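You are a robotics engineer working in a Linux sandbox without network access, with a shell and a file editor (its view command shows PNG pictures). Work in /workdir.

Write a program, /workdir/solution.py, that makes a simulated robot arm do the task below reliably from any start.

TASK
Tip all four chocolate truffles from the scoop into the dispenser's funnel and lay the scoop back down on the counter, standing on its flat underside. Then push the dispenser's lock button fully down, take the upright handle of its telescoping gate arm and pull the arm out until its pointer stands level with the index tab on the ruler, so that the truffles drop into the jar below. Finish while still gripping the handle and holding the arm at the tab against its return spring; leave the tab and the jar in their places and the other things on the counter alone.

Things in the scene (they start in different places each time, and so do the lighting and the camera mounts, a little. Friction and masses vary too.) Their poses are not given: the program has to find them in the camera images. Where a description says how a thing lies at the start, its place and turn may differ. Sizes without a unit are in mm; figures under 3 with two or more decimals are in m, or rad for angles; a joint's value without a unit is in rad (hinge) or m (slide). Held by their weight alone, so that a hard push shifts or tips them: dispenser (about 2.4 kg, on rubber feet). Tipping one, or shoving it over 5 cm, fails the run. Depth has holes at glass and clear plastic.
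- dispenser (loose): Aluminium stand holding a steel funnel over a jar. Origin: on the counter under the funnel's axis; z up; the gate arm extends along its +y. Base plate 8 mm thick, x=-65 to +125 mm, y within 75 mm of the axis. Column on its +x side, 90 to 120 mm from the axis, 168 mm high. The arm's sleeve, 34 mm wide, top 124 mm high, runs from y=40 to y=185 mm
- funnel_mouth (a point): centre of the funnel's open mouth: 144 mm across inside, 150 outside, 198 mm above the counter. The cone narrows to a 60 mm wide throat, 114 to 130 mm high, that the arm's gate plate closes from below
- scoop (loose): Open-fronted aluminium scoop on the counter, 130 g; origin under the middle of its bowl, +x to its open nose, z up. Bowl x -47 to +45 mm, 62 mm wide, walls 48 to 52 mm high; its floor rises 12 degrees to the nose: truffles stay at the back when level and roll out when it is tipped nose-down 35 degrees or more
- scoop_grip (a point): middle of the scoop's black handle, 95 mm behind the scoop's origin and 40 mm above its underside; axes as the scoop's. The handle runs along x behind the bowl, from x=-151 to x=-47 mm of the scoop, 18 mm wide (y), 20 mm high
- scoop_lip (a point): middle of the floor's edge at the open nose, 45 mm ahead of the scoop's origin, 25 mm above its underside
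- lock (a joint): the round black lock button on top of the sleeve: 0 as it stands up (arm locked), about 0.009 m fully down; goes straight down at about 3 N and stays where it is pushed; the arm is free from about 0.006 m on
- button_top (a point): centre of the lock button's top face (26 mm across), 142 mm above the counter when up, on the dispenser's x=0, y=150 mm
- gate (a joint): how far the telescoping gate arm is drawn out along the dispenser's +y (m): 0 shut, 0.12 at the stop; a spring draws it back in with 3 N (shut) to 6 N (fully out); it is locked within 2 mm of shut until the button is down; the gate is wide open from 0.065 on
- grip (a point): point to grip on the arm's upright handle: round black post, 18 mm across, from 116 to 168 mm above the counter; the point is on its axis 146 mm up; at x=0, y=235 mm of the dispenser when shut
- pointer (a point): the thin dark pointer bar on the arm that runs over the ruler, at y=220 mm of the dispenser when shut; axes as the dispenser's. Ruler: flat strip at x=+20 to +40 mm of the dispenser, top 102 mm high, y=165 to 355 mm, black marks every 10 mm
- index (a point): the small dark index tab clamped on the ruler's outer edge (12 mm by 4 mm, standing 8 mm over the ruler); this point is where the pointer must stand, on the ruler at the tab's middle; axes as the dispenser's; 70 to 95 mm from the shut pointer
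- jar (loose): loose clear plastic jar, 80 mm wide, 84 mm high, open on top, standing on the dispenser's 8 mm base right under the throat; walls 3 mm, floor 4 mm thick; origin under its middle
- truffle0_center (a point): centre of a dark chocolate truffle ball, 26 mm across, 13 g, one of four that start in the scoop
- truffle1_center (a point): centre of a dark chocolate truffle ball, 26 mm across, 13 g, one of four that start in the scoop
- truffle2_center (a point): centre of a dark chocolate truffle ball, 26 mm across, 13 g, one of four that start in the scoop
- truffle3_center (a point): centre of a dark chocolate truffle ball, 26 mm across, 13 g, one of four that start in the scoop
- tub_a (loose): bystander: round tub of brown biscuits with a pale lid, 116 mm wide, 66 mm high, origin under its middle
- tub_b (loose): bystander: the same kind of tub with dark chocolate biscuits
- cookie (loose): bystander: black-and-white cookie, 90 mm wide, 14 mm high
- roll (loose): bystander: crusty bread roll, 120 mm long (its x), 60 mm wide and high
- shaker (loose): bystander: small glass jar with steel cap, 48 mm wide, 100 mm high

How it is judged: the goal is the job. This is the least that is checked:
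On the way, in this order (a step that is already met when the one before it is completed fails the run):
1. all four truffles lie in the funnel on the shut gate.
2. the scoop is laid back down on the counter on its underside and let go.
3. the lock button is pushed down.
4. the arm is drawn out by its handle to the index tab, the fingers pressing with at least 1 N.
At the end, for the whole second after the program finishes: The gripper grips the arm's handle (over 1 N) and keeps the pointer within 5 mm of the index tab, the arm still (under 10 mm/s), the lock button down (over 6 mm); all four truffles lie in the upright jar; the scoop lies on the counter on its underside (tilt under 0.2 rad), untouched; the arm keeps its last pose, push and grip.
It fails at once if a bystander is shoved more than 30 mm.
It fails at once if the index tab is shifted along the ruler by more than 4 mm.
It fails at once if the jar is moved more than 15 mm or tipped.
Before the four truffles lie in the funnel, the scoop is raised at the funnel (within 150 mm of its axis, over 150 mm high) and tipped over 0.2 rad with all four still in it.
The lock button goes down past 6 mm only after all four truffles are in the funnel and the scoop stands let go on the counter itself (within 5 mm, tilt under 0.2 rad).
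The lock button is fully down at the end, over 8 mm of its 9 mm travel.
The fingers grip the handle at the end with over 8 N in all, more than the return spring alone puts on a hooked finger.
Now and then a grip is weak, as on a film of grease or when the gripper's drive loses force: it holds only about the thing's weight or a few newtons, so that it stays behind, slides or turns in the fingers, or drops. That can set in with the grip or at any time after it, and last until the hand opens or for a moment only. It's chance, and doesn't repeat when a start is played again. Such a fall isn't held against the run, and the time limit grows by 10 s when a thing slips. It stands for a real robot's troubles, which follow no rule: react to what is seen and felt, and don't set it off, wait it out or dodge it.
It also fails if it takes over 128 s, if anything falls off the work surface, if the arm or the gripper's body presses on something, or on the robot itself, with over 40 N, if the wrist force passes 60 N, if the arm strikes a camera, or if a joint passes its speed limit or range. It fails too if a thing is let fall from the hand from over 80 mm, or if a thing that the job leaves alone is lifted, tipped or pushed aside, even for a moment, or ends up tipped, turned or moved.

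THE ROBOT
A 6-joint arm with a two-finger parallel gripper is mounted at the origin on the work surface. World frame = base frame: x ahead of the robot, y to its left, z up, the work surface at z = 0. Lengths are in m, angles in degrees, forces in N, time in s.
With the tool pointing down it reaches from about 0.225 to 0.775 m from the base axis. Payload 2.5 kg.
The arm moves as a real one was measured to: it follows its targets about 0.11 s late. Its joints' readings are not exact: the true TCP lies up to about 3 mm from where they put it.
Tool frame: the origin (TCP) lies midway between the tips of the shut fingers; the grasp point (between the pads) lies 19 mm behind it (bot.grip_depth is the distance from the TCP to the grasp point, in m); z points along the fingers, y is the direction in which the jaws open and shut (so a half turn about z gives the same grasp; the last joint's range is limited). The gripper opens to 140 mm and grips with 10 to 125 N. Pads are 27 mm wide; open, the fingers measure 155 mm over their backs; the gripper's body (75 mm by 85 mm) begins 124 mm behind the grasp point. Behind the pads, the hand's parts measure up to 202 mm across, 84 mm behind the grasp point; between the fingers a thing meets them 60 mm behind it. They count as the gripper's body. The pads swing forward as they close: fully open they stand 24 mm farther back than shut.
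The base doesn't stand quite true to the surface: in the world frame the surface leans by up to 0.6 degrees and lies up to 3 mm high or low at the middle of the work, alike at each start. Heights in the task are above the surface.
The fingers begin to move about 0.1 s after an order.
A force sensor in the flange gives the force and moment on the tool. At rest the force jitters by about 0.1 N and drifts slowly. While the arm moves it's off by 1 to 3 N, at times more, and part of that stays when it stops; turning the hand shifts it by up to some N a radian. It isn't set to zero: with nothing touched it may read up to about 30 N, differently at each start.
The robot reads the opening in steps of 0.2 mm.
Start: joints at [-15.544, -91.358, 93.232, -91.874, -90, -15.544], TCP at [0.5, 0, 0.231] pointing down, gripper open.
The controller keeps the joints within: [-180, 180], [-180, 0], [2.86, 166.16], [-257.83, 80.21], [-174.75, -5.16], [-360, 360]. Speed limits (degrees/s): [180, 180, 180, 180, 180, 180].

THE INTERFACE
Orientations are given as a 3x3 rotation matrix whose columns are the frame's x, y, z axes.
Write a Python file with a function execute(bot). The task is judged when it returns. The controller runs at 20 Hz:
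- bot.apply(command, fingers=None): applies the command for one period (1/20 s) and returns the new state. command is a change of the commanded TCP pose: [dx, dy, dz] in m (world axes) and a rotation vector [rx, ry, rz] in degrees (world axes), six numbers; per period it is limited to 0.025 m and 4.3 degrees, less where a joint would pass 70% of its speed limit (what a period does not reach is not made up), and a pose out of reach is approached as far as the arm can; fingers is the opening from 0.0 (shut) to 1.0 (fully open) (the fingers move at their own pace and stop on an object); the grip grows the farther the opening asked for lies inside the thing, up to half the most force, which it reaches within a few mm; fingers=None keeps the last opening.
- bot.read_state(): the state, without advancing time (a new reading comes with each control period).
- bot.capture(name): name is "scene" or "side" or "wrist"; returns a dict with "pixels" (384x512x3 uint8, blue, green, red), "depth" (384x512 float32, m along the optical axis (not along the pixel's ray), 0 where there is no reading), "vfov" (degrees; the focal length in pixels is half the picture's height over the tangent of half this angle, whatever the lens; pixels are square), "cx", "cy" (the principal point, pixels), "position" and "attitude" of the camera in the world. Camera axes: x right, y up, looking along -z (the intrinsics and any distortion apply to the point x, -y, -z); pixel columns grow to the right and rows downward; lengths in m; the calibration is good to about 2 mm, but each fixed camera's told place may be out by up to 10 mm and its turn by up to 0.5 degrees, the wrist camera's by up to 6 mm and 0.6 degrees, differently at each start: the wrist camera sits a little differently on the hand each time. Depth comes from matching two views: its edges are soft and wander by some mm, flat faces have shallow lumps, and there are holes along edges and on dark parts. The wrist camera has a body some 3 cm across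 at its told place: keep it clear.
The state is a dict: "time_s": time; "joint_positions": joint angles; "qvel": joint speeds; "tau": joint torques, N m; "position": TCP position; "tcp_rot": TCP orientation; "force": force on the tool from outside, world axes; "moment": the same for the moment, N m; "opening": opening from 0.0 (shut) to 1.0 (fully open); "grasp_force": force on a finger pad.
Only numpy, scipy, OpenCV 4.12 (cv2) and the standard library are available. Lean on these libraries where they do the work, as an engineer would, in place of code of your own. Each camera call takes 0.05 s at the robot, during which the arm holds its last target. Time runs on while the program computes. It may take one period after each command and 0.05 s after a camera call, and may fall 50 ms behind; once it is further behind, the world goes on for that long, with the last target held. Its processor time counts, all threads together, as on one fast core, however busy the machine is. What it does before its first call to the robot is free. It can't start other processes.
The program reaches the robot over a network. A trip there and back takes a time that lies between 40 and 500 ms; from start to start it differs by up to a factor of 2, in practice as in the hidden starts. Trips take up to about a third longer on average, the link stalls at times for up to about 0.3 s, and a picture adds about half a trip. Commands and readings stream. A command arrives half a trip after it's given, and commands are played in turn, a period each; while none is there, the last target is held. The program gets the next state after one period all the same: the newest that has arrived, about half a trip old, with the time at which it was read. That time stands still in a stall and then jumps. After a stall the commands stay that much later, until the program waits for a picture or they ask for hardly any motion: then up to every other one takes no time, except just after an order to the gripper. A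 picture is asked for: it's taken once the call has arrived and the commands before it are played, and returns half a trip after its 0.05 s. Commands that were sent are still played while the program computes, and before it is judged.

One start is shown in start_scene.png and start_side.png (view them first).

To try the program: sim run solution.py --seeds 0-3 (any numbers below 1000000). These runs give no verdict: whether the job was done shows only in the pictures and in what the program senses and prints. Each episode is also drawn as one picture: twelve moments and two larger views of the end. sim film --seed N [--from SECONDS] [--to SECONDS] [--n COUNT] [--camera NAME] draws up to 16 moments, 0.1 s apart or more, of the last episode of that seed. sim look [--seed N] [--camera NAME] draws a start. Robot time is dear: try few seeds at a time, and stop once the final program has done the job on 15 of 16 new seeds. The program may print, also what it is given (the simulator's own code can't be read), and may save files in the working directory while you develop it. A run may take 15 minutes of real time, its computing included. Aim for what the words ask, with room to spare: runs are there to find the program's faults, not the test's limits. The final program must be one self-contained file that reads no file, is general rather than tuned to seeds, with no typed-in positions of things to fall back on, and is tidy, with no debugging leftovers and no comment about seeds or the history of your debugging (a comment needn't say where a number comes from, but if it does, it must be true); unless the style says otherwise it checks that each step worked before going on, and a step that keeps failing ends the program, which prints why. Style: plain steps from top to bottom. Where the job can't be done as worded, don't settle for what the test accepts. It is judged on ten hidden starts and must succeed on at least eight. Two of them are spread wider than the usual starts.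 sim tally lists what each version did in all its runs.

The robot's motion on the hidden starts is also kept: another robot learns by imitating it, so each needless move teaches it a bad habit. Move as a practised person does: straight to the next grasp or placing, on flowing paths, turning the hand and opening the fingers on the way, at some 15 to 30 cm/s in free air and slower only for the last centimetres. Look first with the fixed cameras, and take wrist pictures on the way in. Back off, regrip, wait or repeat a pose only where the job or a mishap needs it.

View /workdir/start_scene.png

View /workdir/start_side.png

```bash
cd /workdir; ls -la; sim --help; nproc; python3 -c "import numpy, scipy, cv2; print(numpy.__version__, scipy.__version__, cv2.__version__)"; python3 -c "import matplotlib; print(matplotlib.__version__)"
```

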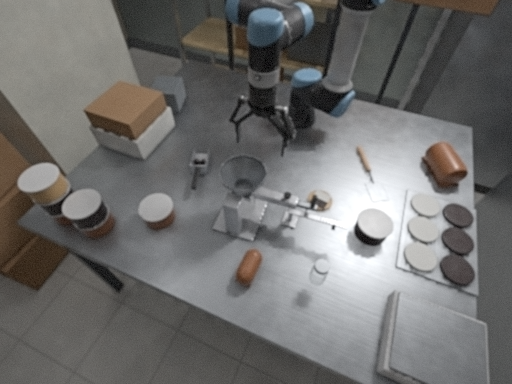

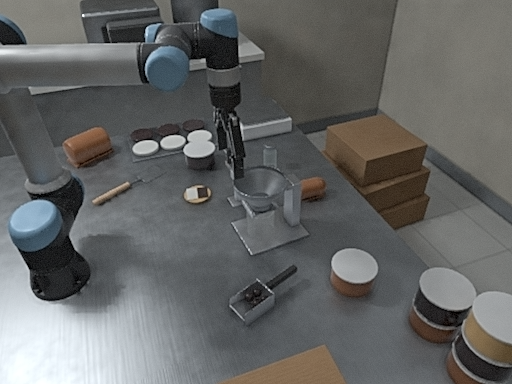

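```text
total 568
drwxr-xr-x  3 agent agent   4096 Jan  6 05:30 .
drwxr-xr-x 23 root  root    4096 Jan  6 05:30 ..
drwxr-xr-x  2 agent agent   4096 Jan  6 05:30 pics
-rw-r--r--  1 agent agent 281274 Jan  1  1970 start_scene.png
-rw-r--r--  1 agent agent 285569 Jan  1  1970 start_side.png
usage: sim [-h] {run,look,film,tally} ...

positional arguments:
  {run,look,film,tally}

options:
  -h, --help            show this help message and exit
4
2.3.5 1.16.1 4.12.0
Traceback (most recent call last):
  File "<string>", line 1, in <module>
    import matplotlib; print(matplotlib.__version__)
    ^^^^^^^^^^^^^^^^^
ModuleNotFoundError: No module named 'matplotlib'
```

```bash
cd /workdir; sim run --help; sim look --help; sim film --help; sim tally; ls pics; python3 -c "import PIL; print(PIL.__version__)"
```

```text
usage: sim run [-h] [--seeds SEEDS] [--film] program

positional arguments:
  program

options:
  -h, --help     show this help message and exit
  --seeds SEEDS
  --film
usage: sim look [-h] [--seed SEED] [--camera CAMERA]

options:
  -h, --help       show this help message and exit
  --seed SEED
  --camera CAMERA
usage: sim film [-h] [--seed SEED] [--from START] [--to STOP] [--n N]
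                [--camera CAMERA]

options:
  -h, --help       show this help message and exit
  --seed SEED
  --from START
  --to STOP
  --n N
  --camera CAMERA
no runs yet
12.3.0
```

```bash
cd /workdir; for s in 1 2 3 4 5 6; do sim look --seed $s --camera scene; done; sim look --seed 1 --camera wrist; sim look --seed 1; ls pics
```

```text
picture: /workdir/pics/look_1.png
picture: /workdir/pics/look_2.png
picture: /workdir/pics/look_3.png
picture: /workdir/pics/look_4.png
picture: /workdir/pics/look_5.png
picture: /workdir/pics/look_6.png
picture: /workdir/pics/look_7.png
picture: /workdir/pics/look_8.png
look_1.png
look_2.png
look_3.png
look_4.png
look_5.png
look_6.png
look_7.png
look_8.png
```

```bash
cd /workdir; python3 -c "
import cv2,numpy as np
ims=[cv2.imread(f'pics/look_{i}.png') for i in range(1,9)]
print([i.shape for i in ims])
cv2.imwrite('m.png',np.vstack([np.hstack(ims[0:3]),np.hstack(ims[3:6])]))"
```

View /workdir/m.png

View /workdir/pics/look_7.png

```text
[(384, 512, 3), (384, 512, 3), (384, 512, 3), (384, 512, 3), (384, 512, 3), (384, 512, 3), (384, 512, 3), (384, 512, 3)]
```

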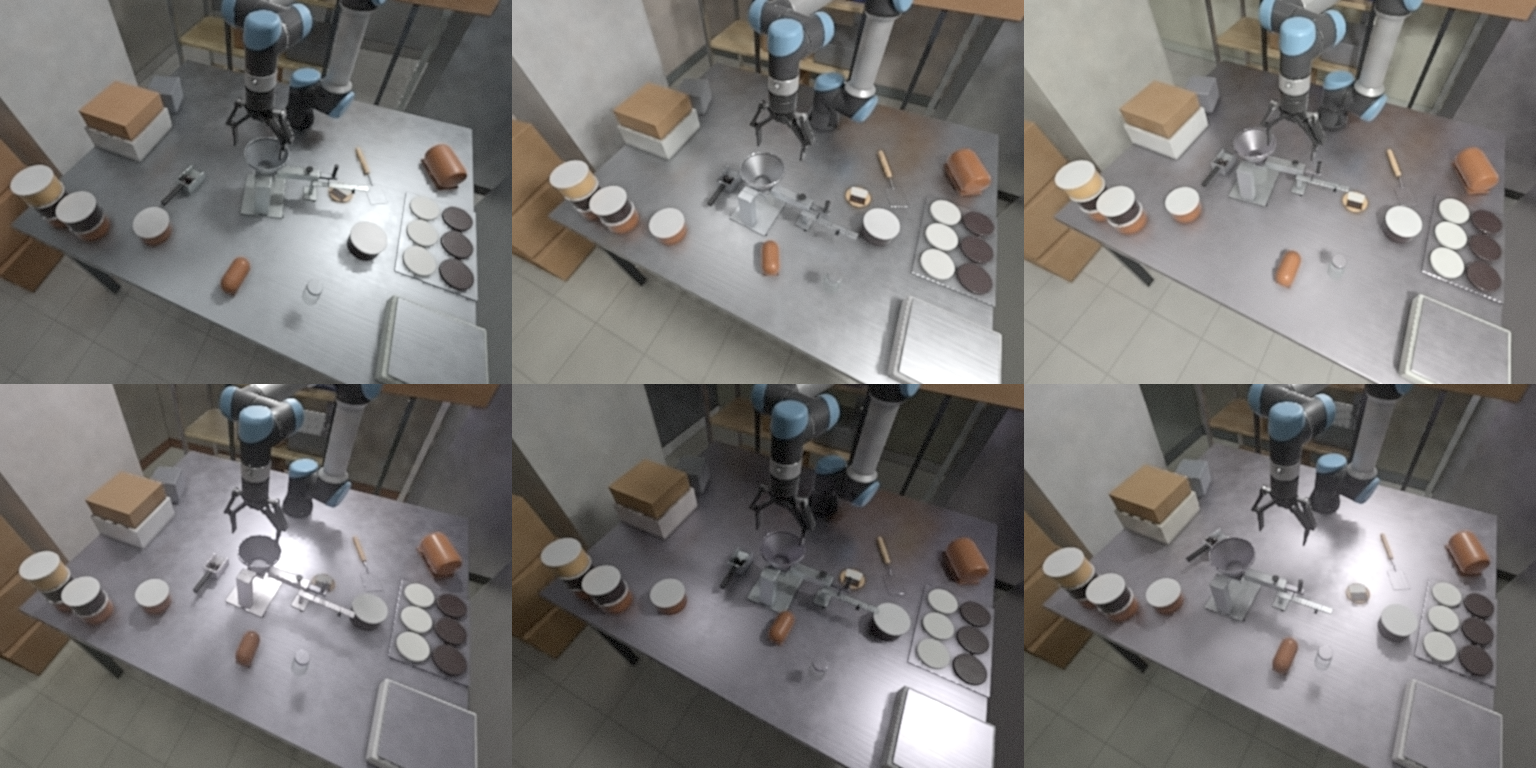

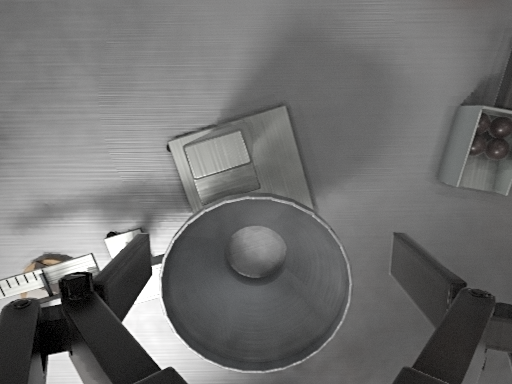

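```bash
cd /workdir; mkdir -p data; cat > grab.py <<'E'
import pickle, os, time, numpy as np
def execute(bot):
    s=bot.read_state()
    d={'state':s,'gd':bot.grip_depth}
    for n in ['scene','side','wrist']:
        d[n]=bot.capture(n)
        print(n,bot.read_state()['time_s'],d[n]['position'],d[n]['vfov'],d[n]['cx'],d[n]['cy'],list(d[n].keys()))
    print(d['wrist']['attitude'],s)
    k=len(os.listdir('data'))
    pickle.dump(d,open(f'data/s{k}_{int(abs(d["wrist"]["position"][0])*1e6)}.pkl','wb'))
E
sim run grab.py --seeds 0-7; ls data
```

```text
seed 0: ran (2.28 s)
  peaks (forces smoothed over 0.04 s; joint_speed as a share of its limit): {'wrist_N': 0.03, 'joint_speed': 0.0}
  printed:
    scene 0.2333 [1.090139   0.24889397 0.93305249] 66.41320507271412 252.77171289923768 193.75736430256188 ['pixels', 'depth', 'vfov', 'cx', 'cy', 'position', 'attitude']
    side 0.5583 [ 0.27551301 -0.8686479   0.81049434] 51.0373941218762 253.01822713439032 192.05373006832468 ['pixels', 'depth', 'vfov', 'cx', 'cy', 'position', 'attitude']
    wrist 0.8833 [0.57825471 0.01156039 0.45600208] 55.815089742410414 258.01259231547266 198.36356183626916 ['pixels', 'depth', 'vfov', 'cx', 'cy', 'position', 'attitude']
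    [[-1.42508018e-04  9.71819119e-01  2.35727767e-01]
     [-9.99999966e-01 -8.68503303e-05 -2.46492818e-04]
     [-2.19073398e-04 -2.35727794e-01  9.71819098e-01]] {'time_s': 0.0, 'joint_positions': array([-15.54480335, -91.35812043,  93.23237997, -91.87378245,
           -90.00021046, -15.5454909 ]), 'qvel': array([ 0.0334736 , -0.00692966, -0.08962098, -0.00312721, -0.05525825,
           -0.01846407]), 'tau': array([-1.42514969e-01, -2.25220036e+01, -2.36926677e+01, -2.67590894e+00,
           -1.99093749e-02,  1.58866559e-02]), 'position': array([5.00004331e-01, 1.72920814e-06, 2.31192960e-01]), 'tcp_rot': array([[ 1.00000000e+00,  1.20000212e-05, -9.00659955e-06],
           [ 1.20000094e-05, -1.00000000e+00, -1.30733070e-06],
           [-9.00661524e-06,  1.30722262e-06, -1.00000000e+00]]), 'force': array([  5.10052412,   9.27740401, -15.50610979]), 'moment': array([ 0.17163656, -0.13259522, -0.02222495]), 'grasp_force': 0.0, 'opening': 0.9995571428571428}
seed 1: ran (2.78 s)
  peaks (forces smoothed over 0.04 s; joint_speed as a share of its limit): {'wrist_N': 0.03, 'joint_speed': 0.0}
  printed:
    scene 0.35 [1.09478849 0.22897704 0.8907047 ] 66.41320507271412 252.77171289923768 193.75736430256188 ['pixels', 'depth', 'vfov', 'cx', 'cy', 'position', 'attitude']
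    side 0.8417 [ 0.27514687 -0.85485096  0.82550001] 51.0373941218762 253.01822713439032 192.05373006832468 ['pixels', 'depth', 'vfov', 'cx', 'cy', 'position', 'attitude']
    wrist 1.3333 [0.57825409 0.01155469 0.45600303] 55.815089742410414 258.01259231547266 198.36356183626916 ['pixels', 'depth', 'vfov', 'cx', 'cy', 'position', 'attitude']
    [[-1.42589845e-04  9.71819161e-01  2.35727593e-01]
     [-9.99999966e-01 -8.69964198e-05 -2.46237836e-04]
     [-2.18791190e-04 -2.35727620e-01  9.71819140e-01]] {'time_s': 0.0, 'joint_positions': array([-15.5441158 , -91.35812043,  93.23169242, -91.87378245,
           -90.00021046, -15.5441158 ]), 'qvel': array([-3.84392159e-05,  1.66939967e-02, -8.24734407e-02,  1.50249884e-02,
            3.79953004e-02,  2.38204281e-02]), 'tau': array([ -0.13390863, -22.57404606, -23.67302504,  -2.67001507,
             0.02394662,   0.03696983]), 'position': array([5.00008455e-01, 6.58224662e-06, 2.31198861e-01]), 'tcp_rot': array([[ 1.00000000e+00, -1.25245104e-11,  2.55450898e-06],
           [-9.70070034e-13, -1.00000000e+00, -4.52320189e-06],
           [ 2.55450898e-06,  4.52320189e-06, -1.00000000e+00]]), 'force': array([ 1.23629277, -9.21931057, -4.00857503]), 'moment': array([-0.02167756,  0.06160977, -0.13854327]), 'grasp_force': 0.0, 'opening': 0.9995571428571428}
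seed 2: ran (2.49 s)
  peaks (forces smoothed over 0.04 s; joint_speed as a share of its limit): {'wrist_N': 0.03, 'joint_speed': 0.0}
  printed:
    scene 0.2833 [1.10821941 0.25841468 0.91498293] 66.41320507271412 252.77171289923768 193.75736430256188 ['pixels', 'depth', 'vfov', 'cx', 'cy', 'position', 'attitude']
    side 0.675 [ 0.27246012 -0.8486302   0.84800525] 51.0373941218762 253.01822713439032 192.05373006832468 ['pixels', 'depth', 'vfov', 'cx', 'cy', 'position', 'attitude']
    wrist 1.075 [0.57825543 0.01154391 0.45600587] 55.815089742410414 258.01259231547266 198.36356183626916 ['pixels', 'depth', 'vfov', 'cx', 'cy', 'position', 'attitude']
    [[-1.42717371e-04  9.71819150e-01  2.35727639e-01]
     [-9.99999966e-01 -8.70841709e-05 -2.46417013e-04]
     [-2.18944626e-04 -2.35727666e-01  9.71819129e-01]] {'time_s': 0.0, 'joint_positions': array([-15.54342825, -91.35812043,  93.23237997, -91.87378245,
           -90.00021046, -15.5441158 ]), 'qvel': array([-0.00608172, -0.01356272, -0.0102735 ,  0.0345268 ,  0.01451364,
           -0.05409782]), 'tau': array([-1.42372396e-01, -2.26090296e+01, -2.36942187e+01, -2.67670012e+00,
           -1.63082097e-02, -2.85764271e-02]), 'position': array([5.00004331e-01, 1.37293121e-05, 2.31192960e-01]), 'tcp_rot': array([[ 1.00000000e+00,  1.20000212e-05, -9.00656817e-06],
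           [ 1.20000094e-05, -1.00000000e+00, -1.30754686e-06],
           [-9.00658386e-06,  1.30743878e-06, -1.00000000e+00]]), 'force': array([ -0.38605387,  -3.20490441, -13.40669277]), 'moment': array([ 2.30194382e-01, -2.41983569e-02,  3.97040203e-05]), 'grasp_force': 0.0, 'opening': 0.9995571428571428}
seed 3: ran (2.64 s)
  peaks (forces smoothed over 0.04 s; joint_speed as a share of its limit): {'wrist_N': 0.03, 'joint_speed': 0.0}
  printed:
    scene 0.3167 [1.10874029 0.2438656  0.91643595] 66.41320507271412 252.77171289923768 193.75736430256188 ['pixels', 'depth', 'vfov', 'cx', 'cy', 'position', 'attitude']
    side 0.7583 [ 0.25496223 -0.84097974  0.81323063] 51.0373941218762 253.01822713439032 192.05373006832468 ['pixels', 'depth', 'vfov', 'cx', 'cy', 'position', 'attitude']
    wrist 1.2083 [0.57825342 0.01155535 0.45600231] 55.815089742410414 258.01259231547266 198.36356183626916 ['pixels', 'depth', 'vfov', 'cx', 'cy', 'position', 'attitude']
    [[-1.42635250e-04  9.71819119e-01  2.35727766e-01]
     [-9.99999966e-01 -8.70164341e-05 -2.46347775e-04]
     [-2.18893288e-04 -2.35727793e-01  9.71819098e-01]] {'time_s': 0.0, 'joint_positions': array([-15.5441158 , -91.35812043,  93.23169242, -91.87378245,
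           -89.99952291, -15.5441158 ]), 'qvel': array([-0.01406254,  0.03236444, -0.03578725,  0.04417349, -0.02442398,
           -0.04271743]), 'tau': array([-1.75589365e-01, -2.26678054e+01, -2.37031597e+01, -2.63217485e+00,
            2.41981327e-03, -5.67969204e-03]), 'position': array([5.00009561e-01, 1.05577134e-05, 2.31198861e-01]), 'tcp_rot': array([[ 1.00000000e+00,  3.55972185e-11,  5.77027209e-06],
           [-5.01339127e-12, -1.00000000e+00,  7.03789095e-06],
           [ 5.77027209e-06, -7.03789095e-06, -1.00000000e+00]]), 'force': array([4.49296391, 0.2386376 , 0.92098463]), 'moment': array([-0.00341418, -0.06413598,  0.0135648 ]), 'grasp_force': 0.0, 'opening': 0.9995571428571428}
seed 4: ran (2.68 s)
  peaks (forces smoothed over 0.04 s; joint_speed as a share of its limit): {'wrist_N': 0.03, 'joint_speed': 0.0}
  printed:
    scene 0.3333 [1.10587484 0.26771157 0.91967757] 66.41320507271412 252.77171289923768 193.75736430256188 ['pixels', 'depth', 'vfov', 'cx', 'cy', 'position', 'attitude']
    side 0.7917 [ 0.29055197 -0.88348446  0.83997827] 51.0373941218762 253.01822713439032 192.05373006832468 ['pixels', 'depth', 'vfov', 'cx', 'cy', 'position', 'attitude']
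    wrist 1.25 [0.57825425 0.01155586 0.45600264] 55.815089742410414 258.01259231547266 198.36356183626916 ['pixels', 'depth', 'vfov', 'cx', 'cy', 'position', 'attitude']
    [[-1.42562604e-04  9.71819082e-01  2.35727919e-01]
     [-9.99999966e-01 -8.69286635e-05 -2.46401297e-04]
     [-2.18965969e-04 -2.35727947e-01  9.71819061e-01]] {'time_s': 0.0, 'joint_positions': array([-15.5441158 , -91.35812043,  93.23169242, -91.8730949 ,
           -90.00021046, -15.5441158 ]), 'qvel': array([ 0.00394373,  0.01962683, -0.05487483, -0.00458963, -0.03721769,
           -0.00693649]), 'tau': array([-1.49293720e-01, -2.26398227e+01, -2.37033374e+01, -2.66096163e+00,
           -5.18010818e-02, -2.17060981e-02]), 'position': array([5.00004479e-01, 7.68803897e-06, 2.31197661e-01]), 'tcp_rot': array([[ 1.00000000e+00,  2.11797165e-11, -9.00658386e-06],
           [ 9.40412603e-12, -1.00000000e+00, -1.30743878e-06],
           [-9.00658386e-06,  1.30743878e-06, -1.00000000e+00]]), 'force': array([-11.47309637,  -1.19310543,  -3.33621114]), 'moment': array([-0.0134492 ,  0.31601756, -0.0568791 ]), 'grasp_force': 0.0, 'opening': 0.9995571428571428}
seed 5: ran (2.43 s)
  peaks (forces smoothed over 0.04 s; joint_speed as a share of its limit): {'wrist_N': 0.03, 'joint_speed': 0.0}
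  printed:
    scene 0.2667 [1.09842644 0.23934052 0.91721188] 66.41320507271412 252.77171289923768 193.75736430256188 ['pixels', 'depth', 'vfov', 'cx', 'cy', 'position', 'attitude']
    side 0.6417 [ 0.25594872 -0.85861327  0.83307861] 51.0373941218762 253.01822713439032 192.05373006832468 ['pixels', 'depth', 'vfov', 'cx', 'cy', 'position', 'attitude']
    wrist 1.0167 [0.57825547 0.01154742 0.45600524] 55.815089742410414 258.01259231547266 198.36356183626916 ['pixels', 'depth', 'vfov', 'cx', 'cy', 'position', 'attitude']
    [[-1.42672413e-04  9.71819146e-01  2.35727652e-01]
     [-9.99999966e-01 -8.70570147e-05 -2.46338239e-04]
     [-2.18874471e-04 -2.35727680e-01  9.71819126e-01]] {'time_s': 0.0, 'joint_positions': array([-15.5441158 , -91.35812043,  93.23169242, -91.87447   ,
           -90.00021046, -15.54480335]), 'qvel': array([ 2.24085140e-02,  5.92960876e-02, -6.47168390e-02, -2.62113690e-02,
            8.52882978e-05, -1.92260271e-02]), 'tau': array([-1.45368072e-01, -2.27125613e+01, -2.37430888e+01, -2.64266940e+00,
           -6.24529560e-02,  1.84886217e-02]), 'position': array([5.00012430e-01, 5.47645813e-06, 2.31200061e-01]), 'tcp_rot': array([[ 1.00000000e+00,  1.19999166e-05,  1.41156018e-05],
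           [ 1.20000258e-05, -1.00000000e+00, -7.73896500e-06],
           [ 1.41155089e-05,  7.73913439e-06, -1.00000000e+00]]), 'force': array([  1.90424363, -10.83249738,  -2.19717323]), 'moment': array([-0.74524621, -0.17011652,  0.18593511]), 'grasp_force': 0.0, 'opening': 0.9995571428571428}
seed 6: ran (2.72 s)
  peaks (forces smoothed over 0.04 s; joint_speed as a share of its limit): {'wrist_N': 0.03, 'joint_speed': 0.0}
  printed:
    scene 0.3333 [1.09276685 0.24652652 0.92501428] 66.41320507271412 252.77171289923768 193.75736430256188 ['pixels', 'depth', 'vfov', 'cx', 'cy', 'position', 'attitude']
    side 0.8 [ 0.27397481 -0.86445964  0.82693476] 51.0373941218762 253.01822713439032 192.05373006832468 ['pixels', 'depth', 'vfov', 'cx', 'cy', 'position', 'attitude']
    wrist 1.275 [0.5782535  0.01155534 0.4560024 ] 55.815089742410414 258.01259231547266 198.36356183626916 ['pixels', 'depth', 'vfov', 'cx', 'cy', 'position', 'attitude']
    [[-1.42521875e-04  9.71819111e-01  2.35727800e-01]
     [-9.99999966e-01 -8.69007437e-05 -2.46343734e-04]
     [-2.18916628e-04 -2.35727827e-01  9.71819090e-01]] {'time_s': 0.0, 'joint_positions': array([-15.54480335, -91.35812043,  93.23169242, -91.87378245,
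           -90.00089801, -15.5441158 ]), 'qvel': array([-0.01695775,  0.04993303, -0.03752055, -0.00841602, -0.03037582,
           -0.00332109]), 'tau': array([-1.61634752e-01, -2.26440115e+01, -2.36968445e+01, -2.62376961e+00,
            2.16740235e-02,  1.77582830e-02]), 'position': array([ 5.00007349e-01, -3.39330832e-06,  2.31198861e-01]), 'tcp_rot': array([[ 1.00000000e+00, -1.20000235e-05, -6.61447147e-07],
           [-1.20000341e-05, -1.00000000e+00, -1.60842868e-05],
           [-6.61254135e-07,  1.60842947e-05, -1.00000000e+00]]), 'force': array([-4.62568531, 12.51278567,  1.34942963]), 'moment': array([ 0.33291952,  0.16191363, -0.40472854]), 'grasp_force': 0.0, 'opening': 0.9995571428571428}
seed 7: ran (2.68 s)
  peaks (forces smoothed over 0.04 s; joint_speed as a share of its limit): {'wrist_N': 0.03, 'joint_speed': 0.0}
  printed:
    scene 0.325 [1.0834412  0.23533863 0.89137393] 66.41320507271412 252.77171289923768 193.75736430256188 ['pixels', 'depth', 'vfov', 'cx', 'cy', 'position', 'attitude']
    side 0.7833 [ 0.25602517 -0.87085656  0.83329631] 51.0373941218762 253.01822713439032 192.05373006832468 ['pixels', 'depth', 'vfov', 'cx', 'cy', 'position', 'attitude']
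    wrist 1.2417 [0.57825139 0.01155229 0.45600177] 55.815089742410414 258.01259231547266 198.36356183626916 ['pixels', 'depth', 'vfov', 'cx', 'cy', 'position', 'attitude']
    [[-1.42584222e-04  9.71819134e-01  2.35727703e-01]
     [-9.99999966e-01 -8.69616423e-05 -2.46357250e-04]
     [-2.18915421e-04 -2.35727730e-01  9.71819113e-01]] {'time_s': 0.0, 'joint_positions': array([-15.54480335, -91.35812043,  93.23169242, -91.87447   ,
           -90.00021046, -15.54480335]), 'qvel': array([-0.01008445,  0.00998187, -0.03853017,  0.02140622,  0.02533307,
           -0.0464765 ]), 'tau': array([ -0.15032425, -22.59926568, -23.72901235,  -2.58592078,
            -0.04671822,  -0.05518102]), 'position': array([ 5.00012430e-01, -5.23691032e-07,  2.31200061e-01]), 'tcp_rot': array([[ 1.00000000e+00, -8.34074046e-11,  1.41155089e-05],
           [ 2.58343191e-11, -1.00000000e+00, -7.73913439e-06],
           [ 1.41155089e-05,  7.73913439e-06, -1.00000000e+00]]), 'force': array([ 2.66265033, -8.7566292 ,  0.90709127]), 'moment': array([-0.18742644, -0.07231606, -0.11729828]), 'grasp_force': 0.0, 'opening': 0.9995571428571428}
8 run
s0_578255.pkl
s1_578253.pkl
s2_578254.pkl
s3_578254.pkl
s4_578255.pkl
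s5_578254.pkl
s6_578253.pkl
s7_578251.pkl
```

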